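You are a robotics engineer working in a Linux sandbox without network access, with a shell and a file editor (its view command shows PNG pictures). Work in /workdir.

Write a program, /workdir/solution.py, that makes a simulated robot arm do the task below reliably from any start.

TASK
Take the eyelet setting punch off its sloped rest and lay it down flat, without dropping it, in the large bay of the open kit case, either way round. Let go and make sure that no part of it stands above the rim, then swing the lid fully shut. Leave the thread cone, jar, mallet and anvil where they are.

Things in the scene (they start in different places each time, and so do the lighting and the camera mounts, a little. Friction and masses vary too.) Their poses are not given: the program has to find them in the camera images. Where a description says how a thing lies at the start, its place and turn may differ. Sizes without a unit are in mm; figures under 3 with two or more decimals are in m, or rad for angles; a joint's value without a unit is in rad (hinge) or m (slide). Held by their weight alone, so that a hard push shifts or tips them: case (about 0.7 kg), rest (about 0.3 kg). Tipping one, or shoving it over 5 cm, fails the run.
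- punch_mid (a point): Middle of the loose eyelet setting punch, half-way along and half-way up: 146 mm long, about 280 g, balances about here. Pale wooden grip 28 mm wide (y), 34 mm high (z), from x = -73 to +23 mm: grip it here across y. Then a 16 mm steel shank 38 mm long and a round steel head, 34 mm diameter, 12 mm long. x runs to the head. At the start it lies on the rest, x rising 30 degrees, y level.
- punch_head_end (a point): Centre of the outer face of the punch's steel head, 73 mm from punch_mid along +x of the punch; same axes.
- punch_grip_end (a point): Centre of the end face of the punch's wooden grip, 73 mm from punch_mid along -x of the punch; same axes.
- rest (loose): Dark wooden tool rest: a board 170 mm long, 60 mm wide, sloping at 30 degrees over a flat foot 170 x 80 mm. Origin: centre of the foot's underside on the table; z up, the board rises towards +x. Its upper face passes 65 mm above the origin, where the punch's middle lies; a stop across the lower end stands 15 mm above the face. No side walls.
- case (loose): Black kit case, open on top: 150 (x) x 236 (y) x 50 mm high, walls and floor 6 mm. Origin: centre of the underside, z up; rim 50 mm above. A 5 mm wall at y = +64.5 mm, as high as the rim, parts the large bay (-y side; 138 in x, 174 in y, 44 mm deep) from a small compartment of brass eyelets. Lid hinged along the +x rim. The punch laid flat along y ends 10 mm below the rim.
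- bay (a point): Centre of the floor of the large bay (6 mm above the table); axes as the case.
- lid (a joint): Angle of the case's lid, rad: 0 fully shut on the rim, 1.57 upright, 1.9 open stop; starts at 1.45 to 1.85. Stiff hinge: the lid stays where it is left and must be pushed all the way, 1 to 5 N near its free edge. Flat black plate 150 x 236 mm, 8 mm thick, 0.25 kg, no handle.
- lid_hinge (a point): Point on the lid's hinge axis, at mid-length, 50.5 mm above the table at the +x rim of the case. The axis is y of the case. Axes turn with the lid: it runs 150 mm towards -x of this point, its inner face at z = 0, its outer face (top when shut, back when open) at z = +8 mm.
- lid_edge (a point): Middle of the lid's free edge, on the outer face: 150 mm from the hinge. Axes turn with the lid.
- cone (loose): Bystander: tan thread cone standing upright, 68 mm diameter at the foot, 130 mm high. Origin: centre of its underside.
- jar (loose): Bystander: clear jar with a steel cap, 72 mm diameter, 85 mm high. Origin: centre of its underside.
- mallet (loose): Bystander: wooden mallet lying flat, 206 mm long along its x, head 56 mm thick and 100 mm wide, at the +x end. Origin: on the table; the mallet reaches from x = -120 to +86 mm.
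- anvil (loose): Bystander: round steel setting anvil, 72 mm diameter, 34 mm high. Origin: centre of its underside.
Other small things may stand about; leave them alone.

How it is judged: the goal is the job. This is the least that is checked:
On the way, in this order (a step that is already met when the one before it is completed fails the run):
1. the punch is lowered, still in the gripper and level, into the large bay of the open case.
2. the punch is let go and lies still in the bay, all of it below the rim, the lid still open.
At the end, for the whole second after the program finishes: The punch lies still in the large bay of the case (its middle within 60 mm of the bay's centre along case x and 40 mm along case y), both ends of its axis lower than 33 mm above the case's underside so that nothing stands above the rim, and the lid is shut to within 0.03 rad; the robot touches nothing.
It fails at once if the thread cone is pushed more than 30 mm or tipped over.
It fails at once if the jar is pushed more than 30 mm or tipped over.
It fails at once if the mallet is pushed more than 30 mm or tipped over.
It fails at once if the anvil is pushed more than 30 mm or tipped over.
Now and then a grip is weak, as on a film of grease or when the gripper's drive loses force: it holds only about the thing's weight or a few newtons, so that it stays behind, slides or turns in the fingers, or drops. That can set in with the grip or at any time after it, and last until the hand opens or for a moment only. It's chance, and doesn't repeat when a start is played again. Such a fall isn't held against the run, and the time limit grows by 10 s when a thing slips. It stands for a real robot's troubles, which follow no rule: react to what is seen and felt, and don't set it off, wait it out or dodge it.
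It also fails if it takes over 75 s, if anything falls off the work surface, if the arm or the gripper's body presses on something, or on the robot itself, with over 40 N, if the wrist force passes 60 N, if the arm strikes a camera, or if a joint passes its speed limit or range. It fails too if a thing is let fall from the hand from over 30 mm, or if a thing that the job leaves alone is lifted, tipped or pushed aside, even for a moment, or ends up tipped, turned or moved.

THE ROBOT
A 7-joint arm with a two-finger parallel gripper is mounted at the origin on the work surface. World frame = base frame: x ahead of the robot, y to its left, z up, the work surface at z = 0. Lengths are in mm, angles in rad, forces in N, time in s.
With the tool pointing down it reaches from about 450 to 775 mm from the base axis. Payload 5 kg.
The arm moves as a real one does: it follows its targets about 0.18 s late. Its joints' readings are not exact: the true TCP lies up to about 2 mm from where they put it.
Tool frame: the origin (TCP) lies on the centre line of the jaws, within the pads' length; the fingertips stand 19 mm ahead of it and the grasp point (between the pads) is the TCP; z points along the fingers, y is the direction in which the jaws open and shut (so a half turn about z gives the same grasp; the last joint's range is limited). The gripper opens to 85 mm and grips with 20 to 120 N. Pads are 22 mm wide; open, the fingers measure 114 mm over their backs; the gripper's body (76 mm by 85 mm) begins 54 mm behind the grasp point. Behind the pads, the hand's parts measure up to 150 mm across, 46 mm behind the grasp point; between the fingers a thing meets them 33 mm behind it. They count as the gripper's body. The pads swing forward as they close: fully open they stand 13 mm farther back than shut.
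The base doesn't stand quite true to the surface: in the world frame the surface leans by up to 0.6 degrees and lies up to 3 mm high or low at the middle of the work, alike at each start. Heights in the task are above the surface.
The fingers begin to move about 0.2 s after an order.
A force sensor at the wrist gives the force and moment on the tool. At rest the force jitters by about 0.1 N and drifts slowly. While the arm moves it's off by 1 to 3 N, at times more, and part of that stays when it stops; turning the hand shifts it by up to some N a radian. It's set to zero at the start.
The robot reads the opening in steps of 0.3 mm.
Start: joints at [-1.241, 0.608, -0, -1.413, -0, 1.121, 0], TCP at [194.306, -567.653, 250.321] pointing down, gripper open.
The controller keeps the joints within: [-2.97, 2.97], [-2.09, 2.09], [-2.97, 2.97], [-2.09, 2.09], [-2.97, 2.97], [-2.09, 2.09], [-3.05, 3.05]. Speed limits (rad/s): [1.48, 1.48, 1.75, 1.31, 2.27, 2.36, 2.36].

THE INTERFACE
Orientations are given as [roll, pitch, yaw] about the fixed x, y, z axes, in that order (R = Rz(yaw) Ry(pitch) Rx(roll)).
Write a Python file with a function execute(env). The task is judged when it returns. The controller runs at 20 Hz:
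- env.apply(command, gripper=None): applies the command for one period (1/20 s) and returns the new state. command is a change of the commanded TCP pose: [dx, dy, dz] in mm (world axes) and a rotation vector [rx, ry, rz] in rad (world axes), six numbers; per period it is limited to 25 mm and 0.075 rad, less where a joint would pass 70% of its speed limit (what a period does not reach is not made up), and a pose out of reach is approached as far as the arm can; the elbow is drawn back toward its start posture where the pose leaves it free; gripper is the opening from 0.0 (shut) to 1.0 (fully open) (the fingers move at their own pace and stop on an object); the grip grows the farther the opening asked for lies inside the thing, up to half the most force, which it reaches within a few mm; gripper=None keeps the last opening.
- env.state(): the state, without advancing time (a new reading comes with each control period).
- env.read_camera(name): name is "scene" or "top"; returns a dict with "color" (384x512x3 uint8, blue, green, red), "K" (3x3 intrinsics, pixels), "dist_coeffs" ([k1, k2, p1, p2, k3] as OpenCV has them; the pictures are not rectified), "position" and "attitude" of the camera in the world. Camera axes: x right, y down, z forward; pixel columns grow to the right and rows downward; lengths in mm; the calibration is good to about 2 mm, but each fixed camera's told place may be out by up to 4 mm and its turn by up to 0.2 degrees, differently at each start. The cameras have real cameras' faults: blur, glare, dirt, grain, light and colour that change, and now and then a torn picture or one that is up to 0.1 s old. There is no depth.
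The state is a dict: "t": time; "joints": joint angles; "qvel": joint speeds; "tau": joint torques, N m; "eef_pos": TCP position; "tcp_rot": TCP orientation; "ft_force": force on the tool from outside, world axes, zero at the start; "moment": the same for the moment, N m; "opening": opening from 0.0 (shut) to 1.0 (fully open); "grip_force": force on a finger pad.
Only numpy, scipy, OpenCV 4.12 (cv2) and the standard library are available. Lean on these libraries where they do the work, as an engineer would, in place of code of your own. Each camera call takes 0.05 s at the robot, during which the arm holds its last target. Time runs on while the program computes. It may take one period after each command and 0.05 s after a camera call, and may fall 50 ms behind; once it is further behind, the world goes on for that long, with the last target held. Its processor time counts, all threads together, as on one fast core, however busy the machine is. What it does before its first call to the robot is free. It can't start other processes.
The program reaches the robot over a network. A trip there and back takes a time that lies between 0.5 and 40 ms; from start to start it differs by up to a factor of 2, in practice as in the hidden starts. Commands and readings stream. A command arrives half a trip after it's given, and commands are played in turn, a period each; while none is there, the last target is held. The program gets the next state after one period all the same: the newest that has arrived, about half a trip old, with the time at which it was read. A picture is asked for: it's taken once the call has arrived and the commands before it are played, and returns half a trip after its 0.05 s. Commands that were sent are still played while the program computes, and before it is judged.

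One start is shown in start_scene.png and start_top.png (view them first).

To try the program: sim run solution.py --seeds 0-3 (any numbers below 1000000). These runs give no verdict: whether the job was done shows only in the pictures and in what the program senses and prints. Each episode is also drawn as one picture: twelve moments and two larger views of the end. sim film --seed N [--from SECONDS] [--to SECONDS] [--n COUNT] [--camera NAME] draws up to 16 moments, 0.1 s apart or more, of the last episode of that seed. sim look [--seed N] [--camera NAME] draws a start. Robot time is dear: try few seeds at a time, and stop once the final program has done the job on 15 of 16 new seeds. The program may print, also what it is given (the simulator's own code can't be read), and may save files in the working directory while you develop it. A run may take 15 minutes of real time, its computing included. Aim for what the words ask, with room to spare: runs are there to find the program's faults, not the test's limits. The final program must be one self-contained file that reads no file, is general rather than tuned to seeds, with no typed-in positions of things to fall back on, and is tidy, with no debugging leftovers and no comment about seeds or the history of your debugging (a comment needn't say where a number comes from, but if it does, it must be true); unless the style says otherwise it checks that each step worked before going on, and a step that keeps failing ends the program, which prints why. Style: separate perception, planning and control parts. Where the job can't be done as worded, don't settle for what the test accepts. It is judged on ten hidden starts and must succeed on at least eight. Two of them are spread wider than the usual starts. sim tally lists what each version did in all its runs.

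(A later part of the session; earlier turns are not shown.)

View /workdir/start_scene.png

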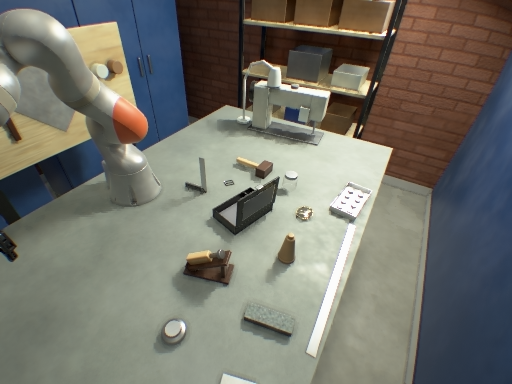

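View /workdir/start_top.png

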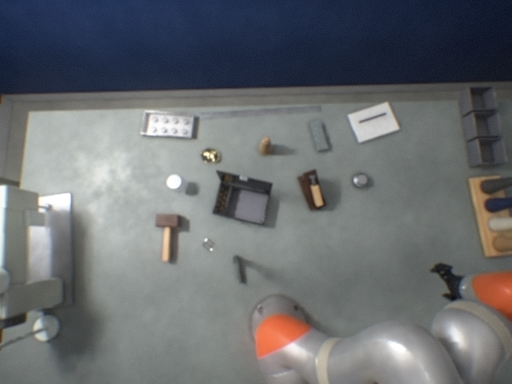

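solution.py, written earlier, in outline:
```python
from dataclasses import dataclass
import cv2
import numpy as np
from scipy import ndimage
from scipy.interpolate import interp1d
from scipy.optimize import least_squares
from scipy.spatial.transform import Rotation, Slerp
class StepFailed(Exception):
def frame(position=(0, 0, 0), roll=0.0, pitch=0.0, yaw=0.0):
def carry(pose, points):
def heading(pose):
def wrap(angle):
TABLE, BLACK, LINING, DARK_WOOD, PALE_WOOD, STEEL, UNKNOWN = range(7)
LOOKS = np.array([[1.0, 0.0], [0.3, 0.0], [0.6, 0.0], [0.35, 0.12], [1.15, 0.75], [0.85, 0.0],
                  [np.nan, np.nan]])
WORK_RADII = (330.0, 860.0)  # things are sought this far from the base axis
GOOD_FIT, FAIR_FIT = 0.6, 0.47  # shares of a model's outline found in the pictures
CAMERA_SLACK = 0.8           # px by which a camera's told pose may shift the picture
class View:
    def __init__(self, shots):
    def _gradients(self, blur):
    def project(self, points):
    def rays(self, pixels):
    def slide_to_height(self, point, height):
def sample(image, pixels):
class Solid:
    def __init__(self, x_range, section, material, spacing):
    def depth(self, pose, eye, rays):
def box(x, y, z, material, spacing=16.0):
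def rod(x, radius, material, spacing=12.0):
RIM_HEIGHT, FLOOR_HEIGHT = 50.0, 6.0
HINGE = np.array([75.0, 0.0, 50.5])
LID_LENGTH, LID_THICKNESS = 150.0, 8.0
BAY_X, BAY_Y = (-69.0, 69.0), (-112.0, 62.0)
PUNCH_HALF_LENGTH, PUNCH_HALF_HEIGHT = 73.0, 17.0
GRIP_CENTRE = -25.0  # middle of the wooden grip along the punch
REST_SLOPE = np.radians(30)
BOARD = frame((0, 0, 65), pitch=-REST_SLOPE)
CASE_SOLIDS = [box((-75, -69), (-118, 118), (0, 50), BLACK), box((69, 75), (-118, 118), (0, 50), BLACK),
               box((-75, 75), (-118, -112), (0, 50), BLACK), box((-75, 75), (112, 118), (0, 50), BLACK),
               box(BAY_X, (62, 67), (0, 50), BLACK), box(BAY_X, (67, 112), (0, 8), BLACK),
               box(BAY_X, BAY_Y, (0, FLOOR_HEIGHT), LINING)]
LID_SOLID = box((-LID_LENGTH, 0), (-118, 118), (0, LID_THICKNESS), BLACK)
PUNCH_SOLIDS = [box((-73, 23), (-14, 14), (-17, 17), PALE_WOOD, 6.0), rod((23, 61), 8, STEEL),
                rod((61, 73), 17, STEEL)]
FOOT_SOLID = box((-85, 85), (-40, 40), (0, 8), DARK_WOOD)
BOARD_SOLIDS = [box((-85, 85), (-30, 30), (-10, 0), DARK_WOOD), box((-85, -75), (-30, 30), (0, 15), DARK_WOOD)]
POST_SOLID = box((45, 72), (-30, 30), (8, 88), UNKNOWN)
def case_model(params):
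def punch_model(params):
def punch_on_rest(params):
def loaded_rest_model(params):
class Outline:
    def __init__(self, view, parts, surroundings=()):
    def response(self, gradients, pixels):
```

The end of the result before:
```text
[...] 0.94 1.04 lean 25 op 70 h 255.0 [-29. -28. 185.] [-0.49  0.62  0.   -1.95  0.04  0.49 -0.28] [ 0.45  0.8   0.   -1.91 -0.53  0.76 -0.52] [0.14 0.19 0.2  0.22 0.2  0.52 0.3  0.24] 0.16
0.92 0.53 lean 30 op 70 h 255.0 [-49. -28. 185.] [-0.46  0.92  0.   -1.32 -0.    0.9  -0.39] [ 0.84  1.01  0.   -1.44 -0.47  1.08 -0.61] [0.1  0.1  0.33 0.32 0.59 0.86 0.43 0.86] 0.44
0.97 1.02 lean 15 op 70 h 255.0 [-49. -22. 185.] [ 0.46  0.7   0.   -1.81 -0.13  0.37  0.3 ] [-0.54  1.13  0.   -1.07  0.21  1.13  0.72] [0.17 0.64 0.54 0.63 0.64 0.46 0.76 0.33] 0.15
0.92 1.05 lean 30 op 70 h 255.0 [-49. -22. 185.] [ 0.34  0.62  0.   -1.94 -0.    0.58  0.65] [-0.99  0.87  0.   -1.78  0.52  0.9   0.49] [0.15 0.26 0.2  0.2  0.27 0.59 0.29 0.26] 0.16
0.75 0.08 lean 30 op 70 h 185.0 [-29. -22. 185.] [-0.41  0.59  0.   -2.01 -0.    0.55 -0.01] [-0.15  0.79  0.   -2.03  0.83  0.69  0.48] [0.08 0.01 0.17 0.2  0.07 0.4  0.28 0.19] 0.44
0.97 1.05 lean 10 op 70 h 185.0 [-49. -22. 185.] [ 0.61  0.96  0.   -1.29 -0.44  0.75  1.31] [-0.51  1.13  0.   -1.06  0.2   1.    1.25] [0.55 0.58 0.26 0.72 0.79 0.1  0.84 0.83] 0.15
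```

```bash
cd /workdir; time sim run dev.py --seeds 0-1 --film; ls pics
```

```text
seed 0: ran (37.03 s, 0.5 s of it while the program computed)
  peaks (forces smoothed over 0.04 s; joint_speed as a share of its limit): {'wrist_N': 54.8, 'joint_speed': 0.54}
  printed:
    0.37 [ 522.96 -263.46   -0.34   -0.34    1.79] 0.7468396575337294 [547.09 189.07   0.48   0.08   0.95   5.2   -0.01] 0.5902519277624235
    0.74 planned 0.9706803040109979 1.0498285029446763
    5.14 approach [-0.01  0.01 -0.01]
    6.39 False
    7.04 grip 26.774004683840747 58.47780525684357 [-3.42 -1.31  8.85]
    9.64 lifted [-1.23 -0.61 -2.91]
    13.22 entry [ 0.6  -0.11 -2.66]
    15.76 hover [ 0.58 -0.33 -2.48] [-0.08  0.03 -0.11]
    18.93 touch True [0.02 0.06 4.54] [-14.54   2.37  54.93]
    19.38 released 42.03518735362997
    23.02 case [ 523.16 -263.17   -0.2    -0.34    1.79] 0.7145492831060821
    26.80 behind lid [-1.07 -0.37  0.22]
    30.60 arc [-1.55 -0.3   0.87]
    32.10 home True [ 0.72 -0.29  1.99] [-10.31   4.3   41.35]
    35.63 case [ 509.07 -259.33    0.23   -0.34    0.01] 0.8642781350923621
    /workdir/data/r_3447_856.pkl
seed 1: stopped at 17.89 s: the force at the wrist passed 60 N (17.89 s, 0.33 s of it while the program computed)
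  peaks (forces smoothed over 0.04 s; joint_speed as a share of its limit): {'wrist_N': 64.33, 'joint_speed': 0.52}
  printed:
    0.36 [380.06 210.26  -1.89   0.31   1.57] 0.8110194756386934 [ 560.46 -143.29   -1.88    0.35    1.31    3.06    0.01] 0.8446027883638543
    0.74 planned 0.9497925430073931 1.0150386361048103
    4.44 approach [-0. -0.  0.]
    5.69 False
    6.34 grip 27.041744730679156 58.68688523769379 [-1.96  0.35  9.64]
    8.99 lifted [ 0.36  1.43 -3.4 ]
    12.16 entry [-0.31  1.13 -3.43]
    14.22 hover [-0.44  1.47 -3.55] [-0.1  -0.02  0.43]
    17.88 touch True [ 0.06  0.05 -2.46] [-17.06  12.2   80.46]
seed 0 drawn, picture: /workdir/pics/film_16_0.png
seed 1 drawn, picture: /workdir/pics/film_16_1.png
2 run
a.png
film_16_0.png
film_16_1.png
fit0.png
fit1.png
fit2.png
fit3.png
look_1.png
look_2.png
m_scene0.png
m_scene6.png
m_top0.png
m_top6.png

real	1m52.621s
user	0m0.055s
sys	0m0.032s
```

```bash
cd /workdir; cat > tr.py <<'E'
import pickle,sys,numpy as np
np.set_printoptions(precision=2,suppress=True,linewidth=200)
st,sh=pickle.load(open(sys.argv[1],'rb')); a,b=float(sys.argv[2]),float(sys.argv[3]); k=int(sys.argv[4]) if len(sys.argv)>4 else 1
for c,g,s in st[::k]:
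    if a<=s['t']<=b: print('%.2f'%s['t'],c[:3],s['eef_pos'],s['ft_force'],s['moment'],'%.1f %.1f'%(s['opening']*85,s['grip_force']))
E
f=data/r_3447_856.pkl; python3 tr.py $f 6.3 8.0; echo;  python3 tr.py $f 15.7 19.8; echo; python3 tr.py $f 26.8 31.5 3;python3 tr.py $f 31.5 32.8
```

View /workdir/pics/film_16_0.png

```text
6.34 [ 0.12  0.01 -0.45] [529.88 192.88  93.63] [-1.26 -0.43 -0.43] [-0.04  0.32  0.01] 69.9 0.0
6.39 [ 0.03  0.   -0.1 ] [530.37 192.92  91.75] [-1.04 -0.77 -0.68] [-0.05  0.32  0.  ] 69.9 0.0
6.44 [0. 0. 0.] [530.72 192.95  90.36] [-1.41 -0.32 -0.87] [-0.04  0.33  0.01] 69.9 0.0
6.49 [0. 0. 0.] [530.97 192.96  89.4 ] [-1.54 -0.36 -0.72] [-0.04  0.34  0.01] 69.9 0.0
6.54 [0. 0. 0.] [531.14 192.98  88.79] [-1.5  -0.66 -0.39] [-0.04  0.33  0.01] 69.9 0.0
6.59 [0. 0. 0.] [531.25 192.99  88.41] [-1.39 -0.35 -0.52] [-0.04  0.34  0.01] 69.9 0.0
6.64 [0. 0. 0.] [531.32 193.    88.18] [-1.17 -0.43 -0.32] [-0.03  0.33  0.01] 66.4 0.0
6.69 [0. 0. 0.] [531.36 193.    88.04] [-1.11 -0.14 -0.27] [-0.03  0.34  0.01] 59.4 0.0
6.74 [0. 0. 0.] [531.39 193.    87.96] [-1.34 -0.08 -0.35] [-0.04  0.33  0.01] 52.2 0.0
6.79 [0. 0. 0.] [531.41 193.    87.91] [-1.37 -0.16 -0.3 ] [-0.04  0.34 -0.  ] 44.4 0.0
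6.84 [0. 0. 0.] [531.42 193.01  87.88] [-1.46 -0.1  -0.42] [-0.03  0.33  0.01] 36.9 0.0
6.89 [0. 0. 0.] [531.44 192.92  87.88] [ 0.07 -1.32  1.27] [-0.3   0.12 -0.04] 29.5 0.7
6.94 [0. 0. 0.] [531.61 193.02  88.07] [-3.56 -1.62  6.46] [-0.46  0.53 -0.12] 26.8 58.4
6.99 [0. 0. 0.] [531.59 193.01  88.06] [-3.19 -1.38  8.73] [-0.39  0.29 -0.1 ] 26.8 58.5
7.04 [0. 0. 0.] [531.59 193.    88.05] [-3.42 -1.31  8.85] [-0.4   0.29 -0.1 ] 26.8 58.5
7.09 [0.   0.   0.27] [531.59 193.    88.05] [-3.58 -1.38  8.74] [-0.41  0.29 -0.1 ] 26.8 58.5
7.14 [0.   0.   1.19] [531.59 193.    88.07] [-2.43 -1.3   6.61] [-0.36  0.23 -0.09] 26.8 58.5
7.19 [0.   0.   2.76] [531.55 192.97  88.16] [-0.09 -0.31 -1.85] [-0.1   0.24 -0.02] 26.8 58.9
7.24 [0.   0.   4.59] [531.39 192.96  88.56] [-0.96  0.03 -4.5 ] [-0.06  0.51  0.01] 26.8 59.1
7.29 [0.   0.   6.16] [531.25 192.92  89.79] [-1.63 -0.58 -4.77] [-0.07  0.51  0.01] 26.8 59.1
7.34 [0.   0.   7.08] [531.22 192.9   92.2 ] [-0.53 -0.96 -4.52] [-0.08  0.52  0.  ] 26.8 59.1
7.39 [0.   0.   7.35] [531.22 192.9   95.87] [-1.46 -0.13 -3.31] [-0.06  0.5   0.01] 26.8 59.1
7.44 [0.   0.   7.35] [531.27 192.92 100.72] [-1.69  0.38 -4.72] [-0.08  0.5  -0.  ] 26.8 59.1
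7.49 [0.   0.   7.35] [531.34 192.94 106.46] [-1.41  0.24 -2.96] [-0.04  0.5   0.01] 26.8 59.1
7.54 [0.   0.   7.35] [531.4  192.95 112.82] [-1.02  0.35 -4.19] [-0.06  0.5   0.  ] 26.8 59.1
7.59 [0.18 0.02 5.21] [531.47 192.96 119.57] [-1.23 -0.37 -3.93] [-0.06  0.49  0.  ] 26.8 59.1
7.64 [0.35 0.03 3.21] [531.48 192.98 126.35] [-2.11 -0.83 -3.45] [-0.06  0.49  0.  ] 26.8 59.1
7.69 [0.34 0.03 3.13] [531.54 192.94 132.54] [-3.16 -0.14 -2.22] [-0.06  0.5  -0.  ] 26.8 59.1
7.74 [0.34 0.03 3.08] [531.76 192.86 137.78] [-2.6   0.13 -2.49] [-0.05  0.46  0.01] 26.8 59.1
7.79 [0.33 0.03 3.01] [532.14 192.74 142.22] [-1.81  0.11 -2.55] [-0.05  0.42  0.  ] 26.8 59.1
7.84 [0.32 0.03 2.98] [532.55 192.64 146.07] [-1.16 -0.15 -2.54] [-0.04  0.35  0.  ] 26.8 59.1
7.89 [0.32 0.03 2.92] [532.96 192.57 149.59] [-0.78  0.29 -2.57] [-0.04  0.29  0.  ] 26.8 59.1
7.94 [0.31 0.03 2.89] [533.31 192.57 152.84] [-1.98 -0.2  -2.19] [-0.04  0.25  0.01] 26.8 59.1
7.99 [0.31 0.03 2.85] [533.65 192.61 156.03] [-2.53 -1.18 -3.21] [-0.03  0.17  0.01] 26.8 59.1

15.71 [0. 0. 0.] [ 502.42 -279.61   98.56] [ 0.47 -0.22 -2.53] [-0.45  0.13 -0.  ] 26.8 59.1
15.76 [0. 0. 0.] [ 502.42 -279.6    98.56] [ 0.58 -0.33 -2.48] [-0.45  0.14 -0.  ] 26.8 59.1
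16.18 [ 0.    0.   -0.06] [ 502.42 -279.6    98.56] [ 0.28 -0.39 -2.66] [-0.45  0.14  0.  ] 26.8 59.1
16.23 [ 0.    0.   -0.28] [ 502.43 -279.61   98.56] [ 0.42 -0.22 -2.64] [-0.44  0.14 -0.01] 26.8 59.1
16.28 [ 0.    0.   -0.65] [ 502.43 -279.61   98.52] [ 0.19 -0.25 -2.77] [-0.44  0.14 -0.01] 26.8 59.1
16.33 [ 0.    0.   -1.09] [ 502.44 -279.6    98.39] [ 0.19 -0.32 -2.31] [-0.44  0.14 -0.  ] 26.8 59.1
16.38 [ 0.    0.   -1.46] [ 502.44 -279.61   98.07] [-0.04 -0.46 -2.36] [-0.44  0.15 -0.01] 26.8 59.1
16.43 [ 0.    0.   -1.68] [ 502.45 -279.62   97.5 ] [-0.01 -0.84 -2.32] [-0.43  0.13 -0.01] 26.8 59.1
16.48 [ 0.    0.   -1.74] [ 502.45 -279.62   96.63] [ 0.87 -0.18 -2.73] [-0.43  0.12 -0.01] 26.8 59.1
16.53 [ 0.    0.   -1.74] [ 502.46 -279.63   95.48] [ 0.33  0.02 -2.29] [-0.44  0.12 -0.  ] 26.8 59.1
16.58 [ 0.    0.   -1.74] [ 502.45 -279.63   94.12] [ 0.29 -0.18 -2.68] [-0.44  0.13 -0.01] 26.8 59.1
16.63 [ 0.    0.   -1.74] [ 502.44 -279.63   92.61] [ 0.32  0.11 -2.76] [-0.43  0.15 -0.  ] 26.8 59.1
16.68 [ 0.    0.   -1.74] [ 502.44 -279.63   91.01] [-0.27 -0.02 -2.65] [-0.44  0.14 -0.  ] 26.8 59.1
16.73 [ 0.    0.   -1.74] [ 502.43 -279.62   89.35] [ 0.45  0.4  -2.39] [-0.45  0.13 -0.01] 26.8 59.1
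16.78 [ 0.    0.   -1.74] [ 502.43 -279.62   87.66] [ 0.31 -0.26 -2.88] [-0.45  0.14 -0.01] 26.8 59.1
16.83 [ 0.    0.   -1.74] [ 502.43 -279.61   85.95] [ 0.65  0.01 -2.54] [-0.44  0.12 -0.01] 26.8 59.1
16.88 [ 0.    0.   -1.74] [ 502.43 -279.62   84.23] [ 1.25 -0.66 -2.24] [-0.45  0.12 -0.01] 26.8 59.1
16.93 [ 0.    0.   -1.74] [ 502.43 -279.62   82.5 ] [ 1.01 -0.94 -2.96] [-0.46  0.14 -0.01] 26.8 59.1
16.98 [ 0.    0.   -1.74] [ 502.43 -279.61   80.76] [ 0.79 -0.32 -2.39] [-0.45  0.13 -0.01] 26.8 59.1
17.03 [ 0.    0.   -1.74] [ 502.43 -279.61   79.02] [ 0.22 -0.28 -1.62] [-0.43  0.13 -0.  ] 26.8 59.1
17.08 [ 0.    0.   -1.74] [ 502.43 -279.62   77.29] [ 0.57 -0.36 -1.62] [-0.44  0.13 -0.01] 26.8 59.1
17.13 [ 0.    0.   -1.74] [ 502.43 -279.62   75.55] [ 0.32 -0.07 -1.78] [-0.44  0.13 -0.01] 26.8 59.1
17.18 [ 0.    0.   -1.74] [ 502.42 -279.61   73.8 ] [ 0.06  0.09 -2.89] [-0.44  0.13 -0.  ] 26.8 59.1
17.23 [ 0.    0.   -1.74] [ 502.42 -279.62   72.06] [ 0.56 -0.76 -2.55] [-0.45  0.13 -0.01] 26.8 59.1
17.28 [ 0.    0.   -1.74] [ 502.43 -279.62   70.32] [ 0.48 -0.14 -2.69] [-0.45  0.13 -0.01] 26.8 59.1
17.33 [ 0.    0.   -1.74] [ 502.43 -279.62   68.58] [ 0.52 -0.36 -3.06] [-0.44  0.14 -0.01] 26.8 59.1
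17.38 [ 0.    0.   -1.74] [ 502.43 -279.62   66.84] [ 0.61 -0.82 -3.08] [-0.45  0.13 -0.01] 26.8 59.1
17.43 [ 0.    0.   -1.74] [ 502.43 -279.62   65.1 ] [ 0.15 -0.65 -3.27] [-0.45  0.13 -0.01] 26.8 59.1
17.48 [ 0.    0.   -1.74] [ 502.43 -279.62   63.36] [ 0.58 -0.38 -3.46] [-0.46  0.15 -0.01] 26.8 59.1
17.53 [ 0.    0.   -1.74] [ 502.43 -279.61   61.61] [ 0.49 -0.06 -4.06] [-0.45  0.14 -0.01] 26.8 59.1
17.58 [ 0.    0.   -1.74] [ 502.43 -279.62   59.87] [ 0.35  0.02 -3.34] [-0.44  0.14 -0.01] 26.8 59.1
17.63 [ 0.    0.   -1.74] [ 502.43 -279.62   58.13] [ 0.36  0.43 -3.46] [-0.44  0.15 -0.01] 26.8 59.1
17.68 [ 0.    0.   -1.74] [ 502.43 -279.61   56.39] [-0.36  0.23 -2.72] [-0.44  0.14 -0.  ] 26.8 59.1
17.73 [ 0.    0.   -1.68] [ 502.43 -279.62   54.65] [-0.07  0.26 -2.86] [-0.43  0.15 -0.01] 26.8 59.1
17.78 [ 0.    0.   -1.46] [ 502.43 -279.62   52.91] [ 0.12 -0.05 -2.44] [-0.43  0.13 -0.01] 26.8 59.1
17.83 [ 0.    0.   -1.09] [ 502.43 -279.61   51.21] [ 0.46  0.28 -2.68] [-0.43  0.13 -0.  ] 26.8 59.1
17.88 [ 0.    0.   -0.65] [ 502.42 -279.61   49.59] [ 0.71  0.14 -3.19] [-0.44  0.13 -0.  ] 26.8 59.1
17.93 [ 0.    0.   -0.28] [ 502.41 -279.61   48.17] [ 0.59  0.09 -2.42] [-0.44  0.12 -0.01] 26.8 59.1
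17.98 [ 0.    0.   -0.06] [ 502.4 -279.6   47. ] [ 0.02 -0.04 -2.61] [-0.45  0.12 -0.  ] 26.8 59.1
18.03 [ 0.    0.   -0.02] [ 502.39 -279.59   46.13] [ 0.63 -0.27 -2.48] [-0.45  0.12 -0.01] 26.8 59.1
18.08 [ 0.    0.   -0.11] [ 502.39 -279.59   45.53] [ 0.86  0.11 -2.77] [-0.44  0.12 -0.  ] 26.8 59.1
18.13 [ 0.    0.   -0.25] [ 502.39 -279.6    45.14] [ 0.49 -0.04 -2.59] [-0.44  0.12 -0.  ] 26.8 59.1
18.18 [ 0.    0.   -0.42] [ 502.41 -279.59   44.86] [ 0.57 -0.33 -2.98] [-0.44  0.13 -0.01] 26.8 59.1
18.23 [ 0.    0.   -0.57] [ 502.41 -279.6    44.59] [ 0.27 -0.65 -2.74] [-0.45  0.13 -0.01] 26.8 59.1
18.28 [ 0.    0.   -0.65] [ 502.42 -279.61   44.28] [ 0.84 -0.34 -2.79] [-0.44  0.13 -0.01] 26.8 59.1
18.33 [ 0.    0.   -0.68] [ 502.43 -279.61   43.89] [ 0.76 -0.73 -2.53] [-0.45  0.13 -0.01] 26.8 59.1
18.38 [ 0.    0.   -0.68] [ 502.43 -279.61   43.41] [ 0.88 -0.22 -2.2 ] [-0.45  0.12 -0.01] 26.8 59.1
18.43 [ 0.    0.   -0.68] [ 502.43 -279.61   42.87] [ 0.18 -0.5  -2.25] [-0.44  0.13 -0.01] 26.8 59.1
18.48 [ 0.    0.   -0.68] [ 502.43 -279.61   42.27] [ 0.61 -0.63 -2.71] [-0.45  0.12 -0.01] 26.8 59.1
18.53 [ 0.    0.   -0.68] [ 502.43 -279.61   41.64] [ 0.46 -0.36 -1.93] [-0.44  0.12 -0.01] 26.8 59.1
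18.58 [ 0.    0.   -0.68] [ 502.42 -279.61   40.99] [ 0.46 -0.18 -2.28] [-0.44  0.12 -0.01] 26.8 59.1
18.63 [ 0.    0.   -0.68] [ 502.43 -279.61   40.33] [ 0.32  0.05 -3.08] [-0.44  0.14  0.  ] 26.8 59.1
18.68 [ 0.    0.   -0.68] [ 502.42 -279.61   39.67] [ 0.05  0.12 -2.68] [-0.43  0.15 -0.  ] 26.8 59.1
18.73 [ 0.    0.   -0.68] [ 502.42 -279.6    38.99] [ 0.16 -0.   -2.67] [-0.44  0.14  0.  ] 26.8 59.1
18.78 [ 0.    0.   -0.68] [ 502.42 -279.6    38.32] [ 0.4   0.12 -2.47] [-0.43  0.13 -0.  ] 26.8 59.1
18.83 [ 0.    0.   -0.68] [ 502.45 -279.6    37.68] [0.24 1.53 1.7 ] [-0.26  0.13 -0.  ] 26.8 59.6
18.88 [ 0.    0.   -0.68] [ 502.49 -279.56   37.34] [-8.23  1.43 33.41] [1.24 1.44 0.44] 26.8 63.7
18.93 [-0.    0.07  2.84] [ 502.52 -279.57   37.2 ] [-14.54   2.37  54.93] [2.5  2.38 0.76] 26.8 66.6
18.98 [0. 0. 0.] [ 502.55 -279.59   37.22] [-14.95   2.75  53.67] [2.55 2.52 0.79] 26.8 66.6
19.03 [0. 0. 0.] [ 502.55 -279.58   37.33] [-8.46  2.44 35.66] [1.59 1.49 0.44] 26.8 64.1
19.08 [0. 0. 0.] [ 502.64 -279.6    37.4 ] [-5.53  1.9  24.46] [0.94 1.05 0.27] 26.8 62.5
19.13 [0. 0. 0.] [ 502.64 -279.59   37.45] [-3.27  1.39 17.74] [0.52 0.74 0.17] 26.8 61.6
19.18 [0. 0. 0.] [ 502.61 -279.62   37.34] [ 0.29 -0.36  0.26] [-0.28  0.08 -0.  ] 30.3 0.0
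19.23 [0. 0. 0.] [ 502.53 -279.59   37.23] [0.45 0.12 0.4 ] [-0.27  0.08 -0.01] 37.5 0.0
19.28 [0. 0. 0.] [ 502.5  -279.57   37.24] [ 0.41 -0.08  0.16] [-0.28  0.08 -0.  ] 41.8 0.0
19.33 [0. 0. 0.] [ 502.5  -279.56   37.28] [ 0.36 -0.11 -0.12] [-0.28  0.08 -0.  ] 42.0 0.0
19.38 [0. 0. 0.] [ 502.5  -279.56   37.3 ] [0.43 0.   0.13] [-0.28  0.07 -0.  ] 42.0 0.0
19.43 [ 0.   -0.    0.45] [ 502.49 -279.56   37.32] [ 0.52 -0.04  0.2 ] [-0.28  0.08 -0.  ] 42.0 0.0
19.48 [ 0.   -0.    1.99] [ 502.49 -279.55   37.36] [ 0.45 -0.08 -0.26] [-0.27  0.07 -0.  ] 42.0 0.0
19.53 [ 0.   -0.01  4.63] [ 502.47 -279.54   37.62] [ 0.61 -0.12 -0.39] [-0.28  0.06 -0.01] 42.0 0.0
19.58 [ 0.   -0.01  7.71] [ 502.43 -279.51   38.55] [ 1.12  0.17 -0.97] [-0.28  0.06  0.  ] 42.0 0.0
19.63 [ 0.   -0.01 10.35] [ 502.39 -279.47   40.78] [ 0.15  0.62 -1.26] [-0.29  0.08 -0.01] 42.0 0.0
19.68 [ 0.   -0.01 11.89] [ 502.36 -279.46   44.85] [ 0.11  0.25 -2.32] [-0.31  0.09 -0.01] 42.0 0.0
19.73 [ 0.   -0.01 12.34] [ 502.4  -279.49   51.04] [-0.29  0.08 -1.31] [-0.29  0.08  0.  ] 42.0 0.0
19.78 [-0.13  0.03 12.31] [ 502.48 -279.55   59.19] [ 0.47 -0.39 -1.62] [-0.3   0.08 -0.01] 42.0 0.0

26.80 [0. 0. 0.] [ 661.56 -311.71  187.67] [-1.07 -0.37  0.22] [-0.01  0.04  0.01] 0.0 0.0
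26.95 [-1.21  0.42  0.28] [ 661.48 -311.68  187.67] [-1.03 -0.33  0.23] [0.   0.03 0.01] 0.0 0.0
27.10 [-3.11  1.09  0.72] [ 659.56 -310.98  188.06] [ 0.4  -0.18 -0.33] [-0.01 -0.01  0.  ] 0.0 0.0
27.25 [-3.22  1.13  0.74] [ 653.34 -308.87  189.53] [-0.49 -0.59 -0.82] [-0.    0.02  0.  ] 0.0 0.0
27.40 [-3.16  1.11  0.99] [ 644.63 -305.75  191.69] [-0.71  0.1   0.18] [0.01 0.02 0.01] 0.0 0.0
27.55 [-3.24  1.14  0.66] [ 635.37 -302.5   194.32] [ 1.14 -0.03 -2.78] [-0.1  -0.34 -0.  ] 0.0 1.0
27.70 [-3.28  1.15  0.35] [ 625.78 -299.13  196.68] [ 0.89 -0.62 -2.32] [-0.12 -0.35  0.  ] 0.0 1.0
27.85 [-3.3   1.16  0.1 ] [ 616.03 -295.74  198.4 ] [ 0.1  -0.9  -1.81] [-0.15 -0.34  0.  ] 0.0 1.0
28.00 [-3.29  1.16 -0.13] [ 606.22 -292.3   199.38] [ 1.46 -0.63 -2.07] [-0.16 -0.44  0.  ] 0.0 1.1
28.15 [-3.28  1.15 -0.36] [ 596.35 -288.83  199.57] [ 1.83 -0.55 -2.83] [-0.15 -0.42  0.  ] 0.0 1.0
28.30 [-3.25  1.14 -0.58] [ 586.59 -285.43  199.09] [ 0.98 -0.03  3.19] [-0.11 -0.4   0.  ] 0.0 1.2
28.45 [-3.2   1.12 -0.86] [ 576.82 -281.99  197.63] [ 0.2  -0.66  2.54] [-0.09 -0.33  0.  ] 0.0 1.2
28.60 [-3.11  1.09 -1.16] [ 567.17 -278.61  195.28] [ 0.91 -0.43  2.02] [-0.06 -0.27  0.01] 0.0 1.1
28.75 [-3.    1.05 -1.45] [ 557.73 -275.31  192.09] [-0.57 -0.67  3.58] [-0.05 -0.2   0.01] 0.0 1.1
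28.90 [-2.87  1.01 -1.73] [ 548.57 -272.09  188.11] [-0.04 -0.85  3.08] [-0.05 -0.14  0.  ] 0.0 1.0
29.05 [-2.71  0.95 -2.  ] [ 539.74 -269.    183.34] [-0.09 -0.08  2.96] [-0.04 -0.08  0.  ] 0.0 1.0
29.20 [-2.52  0.88 -2.25] [ 531.31 -266.05  177.82] [-0.62 -1.13  2.74] [-0.02 -0.03  0.  ] 0.0 0.9
29.35 [-2.32  0.81 -2.49] [ 523.35 -263.26  171.58] [-0.93  0.06  3.66] [-0.01  0.02  0.01] 0.0 0.9
29.50 [-2.1   0.74 -2.69] [ 515.9  -260.65  164.68] [-1.68  0.87  2.73] [0.01 0.06 0.01] 0.0 0.8
29.65 [-1.94  0.68 -2.82] [ 509.   -258.23  157.15] [-1.09  0.22  1.36] [0.   0.1  0.01] 0.0 0.8
29.80 [-1.77  0.62 -2.95] [ 502.74 -256.03  149.04] [-1.48  0.72  2.21] [0.02 0.13 0.01] 0.0 0.8
29.95 [-1.58  0.56 -3.07] [ 497.11 -254.07  140.41] [-1.38  0.62  1.58] [0.02 0.17 0.01] 0.0 0.7
30.10 [-1.31  0.46 -3.21] [ 492.19 -252.34  131.31] [-2.41 -0.42  2.75] [0.02 0.21 0.01] 0.0 0.7
30.25 [-1.02  0.36 -3.32] [ 488.02 -250.87  121.82] [-1.97  0.25  1.26] [0.02 0.24 0.01] 0.0 0.7
30.40 [-0.61  0.21 -2.86] [ 484.61 -249.65  112.  ] [-1.51  0.01  1.62] [0.04 0.26 0.  ] 0.0 0.6
30.55 [-0.12  0.04 -0.55] [ 482.14 -248.79  102.87] [-2.05 -0.56  0.91] [0.03 0.26 0.01] 0.0 0.6
30.70 [-0.01  0.   -0.12] [ 480.91 -248.38   97.76] [-1.71 -0.06  0.92] [-0.07  0.15  0.  ] 0.0 0.5
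30.85 [-0.04  0.01 -0.61] [ 480.57 -248.27   96.09] [-1.53 -0.08  1.47] [-0.06  0.2   0.01] 0.0 0.5
31.00 [-0.04  0.02 -0.73] [ 480.41 -248.21   94.66] [-1.99 -0.18  1.56] [0.   0.24 0.  ] 0.0 0.5
31.15 [-0.04  0.02 -0.73] [ 480.28 -248.14   92.7 ] [-1.79  0.04  1.46] [0.03 0.24 0.  ] 0.0 0.5
31.30 [-0.04  0.02 -0.73] [ 480.15 -248.1    90.56] [-1.64  0.47  0.86] [0.04 0.24 0.01] 0.0 0.5
31.45 [-0.04  0.02 -0.73] [ 480.01 -248.04   88.38] [-2.09  0.07  1.36] [0.04 0.26 0.  ] 0.0 0.5
31.50 [-0.04  0.02 -0.73] [ 479.96 -248.03   87.64] [-2.27  0.3   1.26] [0.04 0.25 0.01] 0.0 0.5
31.55 [-0.04  0.02 -0.73] [ 479.92 -248.01   86.91] [-2.05  0.12  1.43] [0.04 0.26 0.01] 0.0 0.5
31.60 [-0.04  0.02 -0.73] [ 479.87 -248.     86.18] [-2.18 -0.14  1.23] [0.05 0.26 0.01] 0.0 0.5
31.65 [-0.04  0.02 -0.73] [ 479.83 -247.99   85.45] [-2.01  0.11  1.33] [0.04 0.26 0.01] 0.0 0.5
31.70 [-0.04  0.02 -0.73] [ 479.79 -247.97   84.72] [-1.84  0.32  1.12] [0.04 0.26 0.  ] 0.0 0.5
31.75 [-0.04  0.02 -0.73] [ 479.74 -247.96   83.98] [-2.17  0.54  1.31] [0.04 0.25 0.01] 0.0 0.5
31.80 [-0.04  0.02 -0.73] [ 479.7  -247.94   83.25] [-1.81 -0.03  1.31] [0.03 0.25 0.  ] 0.0 0.5
31.85 [-0.04  0.02 -0.73] [ 479.65 -247.93   82.52] [-1.79  0.62  1.22] [0.03 0.24 0.  ] 0.0 0.5
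31.90 [-0.04  0.02 -0.73] [ 479.6  -247.91   81.78] [-1.88 -0.05  0.82] [0.03 0.26 0.  ] 0.0 0.5
31.95 [-0.04  0.02 -0.73] [ 479.56 -247.9    81.05] [-2.26  0.12  0.96] [0.02 0.26 0.  ] 0.0 0.5
32.00 [-0.04  0.02 -0.73] [ 479.51 -247.88   80.32] [-2.04  0.22  1.02] [0.02 0.28 0.  ] 0.0 0.5
32.05 [-0.04  0.02 -0.73] [ 479.46 -247.87   79.6 ] [-4.14  1.1  16.14] [0.18 0.72 0.  ] 0.0 8.3
32.10 [ 0.08 -0.05  2.78] [ 479.52 -247.91   79.28] [-10.31   4.3   41.35] [0.9  2.06 0.  ] 0.0 20.7
32.15 [0. 0. 0.] [ 479.54 -247.94   79.22] [-11.88   5.14  46.37] [1.1  2.44 0.  ] 0.0 23.1
32.20 [0. 0. 0.] [ 479.5  -247.91   79.39] [-9.78  4.17 33.08] [ 0.89  1.97 -0.  ] 0.0 16.5
32.25 [0. 0. 0.] [ 479.49 -247.9    79.52] [-7.37  3.08 23.  ] [0.64 1.46 0.01] 0.0 11.5
32.30 [0. 0. 0.] [ 479.46 -247.89   79.59] [-5.62  2.18 16.81] [0.47 1.09 0.  ] 0.0 8.3
32.35 [0.   0.   0.45] [ 479.45 -247.88   79.64] [-5.07  1.86 12.73] [ 0.35  0.86 -0.  ] 0.0 6.3
32.40 [0. 0. 2.] [ 479.44 -247.88   79.7 ] [-3.67  1.44  8.23] [ 0.24  0.62 -0.  ] 0.0 4.1
32.45 [0.   0.   4.64] [ 479.43 -247.86   79.91] [-0.95 -0.02 -0.75] [-0.    0.03  0.  ] 0.0 0.0
32.50 [0.   0.   7.73] [ 479.41 -247.84   80.8 ] [-1.    0.66 -0.89] [-0.    0.03  0.01] 0.0 0.0
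32.55 [ 0.    0.   10.36] [ 479.36 -247.81   83.03] [-1.04 -0.1  -1.54] [-0.01  0.03  0.  ] 0.0 0.0
32.60 [ 0.    0.   11.91] [ 479.33 -247.79   87.11] [-1.29 -1.05 -1.41] [-0.01  0.04  0.01] 0.0 0.0
32.65 [ 0.    0.   12.36] [ 479.36 -247.81   93.31] [-0.63 -0.82 -1.72] [-0.01  0.03  0.01] 0.0 0.0
32.70 [ 0.    0.   12.36] [ 479.45 -247.86  101.45] [-0.17  0.43 -1.03] [0.01 0.03 0.01] 0.0 0.0
32.75 [ 0.    0.   12.36] [ 479.58 -247.94  111.12] [-0.38 -0.33  0.35] [-0.01  0.04  0.01] 0.0 0.0
32.80 [ 0.    0.   12.36] [ 479.71 -248.02  121.8 ] [-0.98 -0.24 -0.49] [0.   0.04 0.01] 0.0 0.0
```

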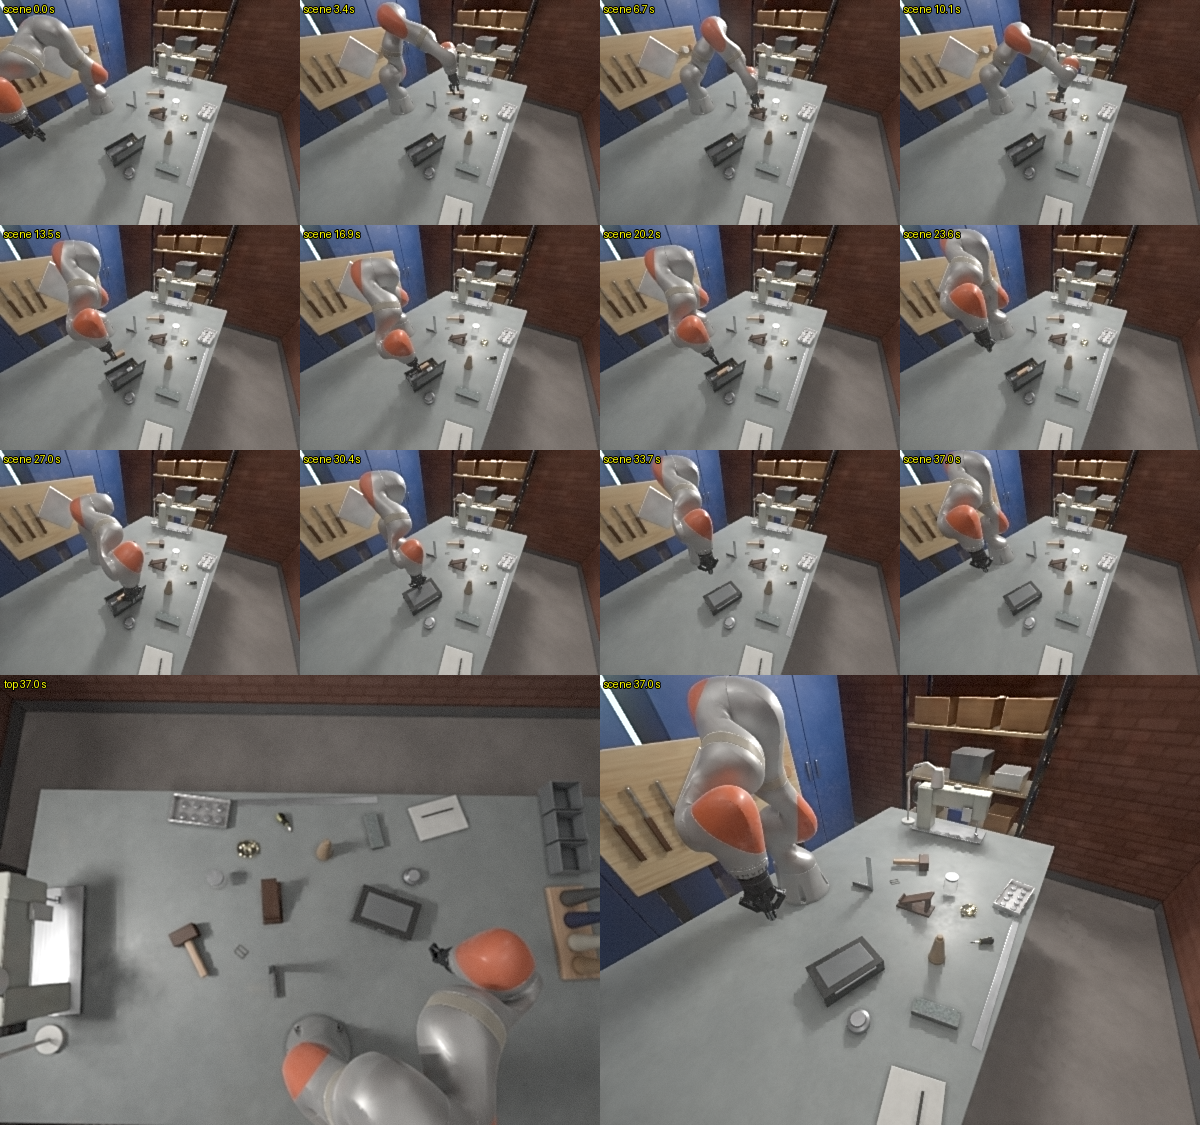

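```bash
cd /workdir; sim film --seed 0 --from 27.3 --to 29.5 --n 12; cat > looks.py <<'E'
import pickle,sys,numpy as np,cv2
from solution import *
def groups(f):
    st,sh=pickle.load(open(f,'rb')); G=[]
    for n,s,r in sh:
        if not G or s['t']-G[-1]['t']>0.3 or (n=='top' and G[-1]['scene']): G.append({'top':[],'scene':[]})
        G[-1][n].append(r); G[-1]['t']=s['t']; G[-1]['s']=s
    return st,G
if __name__=='__main__':
  rows=[]
  for f in sys.argv[1:]:
    st,G=groups(f)
    for cam in('scene','top'):
        row=[]
        for g in G[1:5]:
            v=View(g[cam]); p=g['s']['eef_pos'] if len(row)<3 else G[3]['s']['eef_pos']
            c=v.project(p).astype(int); im=np.median([x['color'] for x in g[cam]],0).astype(np.uint8)
            row.append(cv2.resize(im[c[1]-48:c[1]+48,c[0]-48:c[0]+48],None,fx=4,fy=4,interpolation=cv2.INTER_CUBIC))
        rows.append(np.hstack(row))
  cv2.imwrite('pics/a.png',np.vstack(rows))
E
ls data; python3 looks.py data/r_*.pkl; ls -t pics | head -3
```

View /workdir/pics/a.png

```text
picture: /workdir/pics/part_0_0.png
g00.pkl
g01.pkl
g02.pkl
g03.pkl
g04.pkl
g05.pkl
g06.pkl
g07.pkl
g08.pkl
g09.pkl
g10.pkl
g11.pkl
g12.pkl
g13.pkl
r_3447_856.pkl
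a.png
part_0_0.png
film_16_1.png
```

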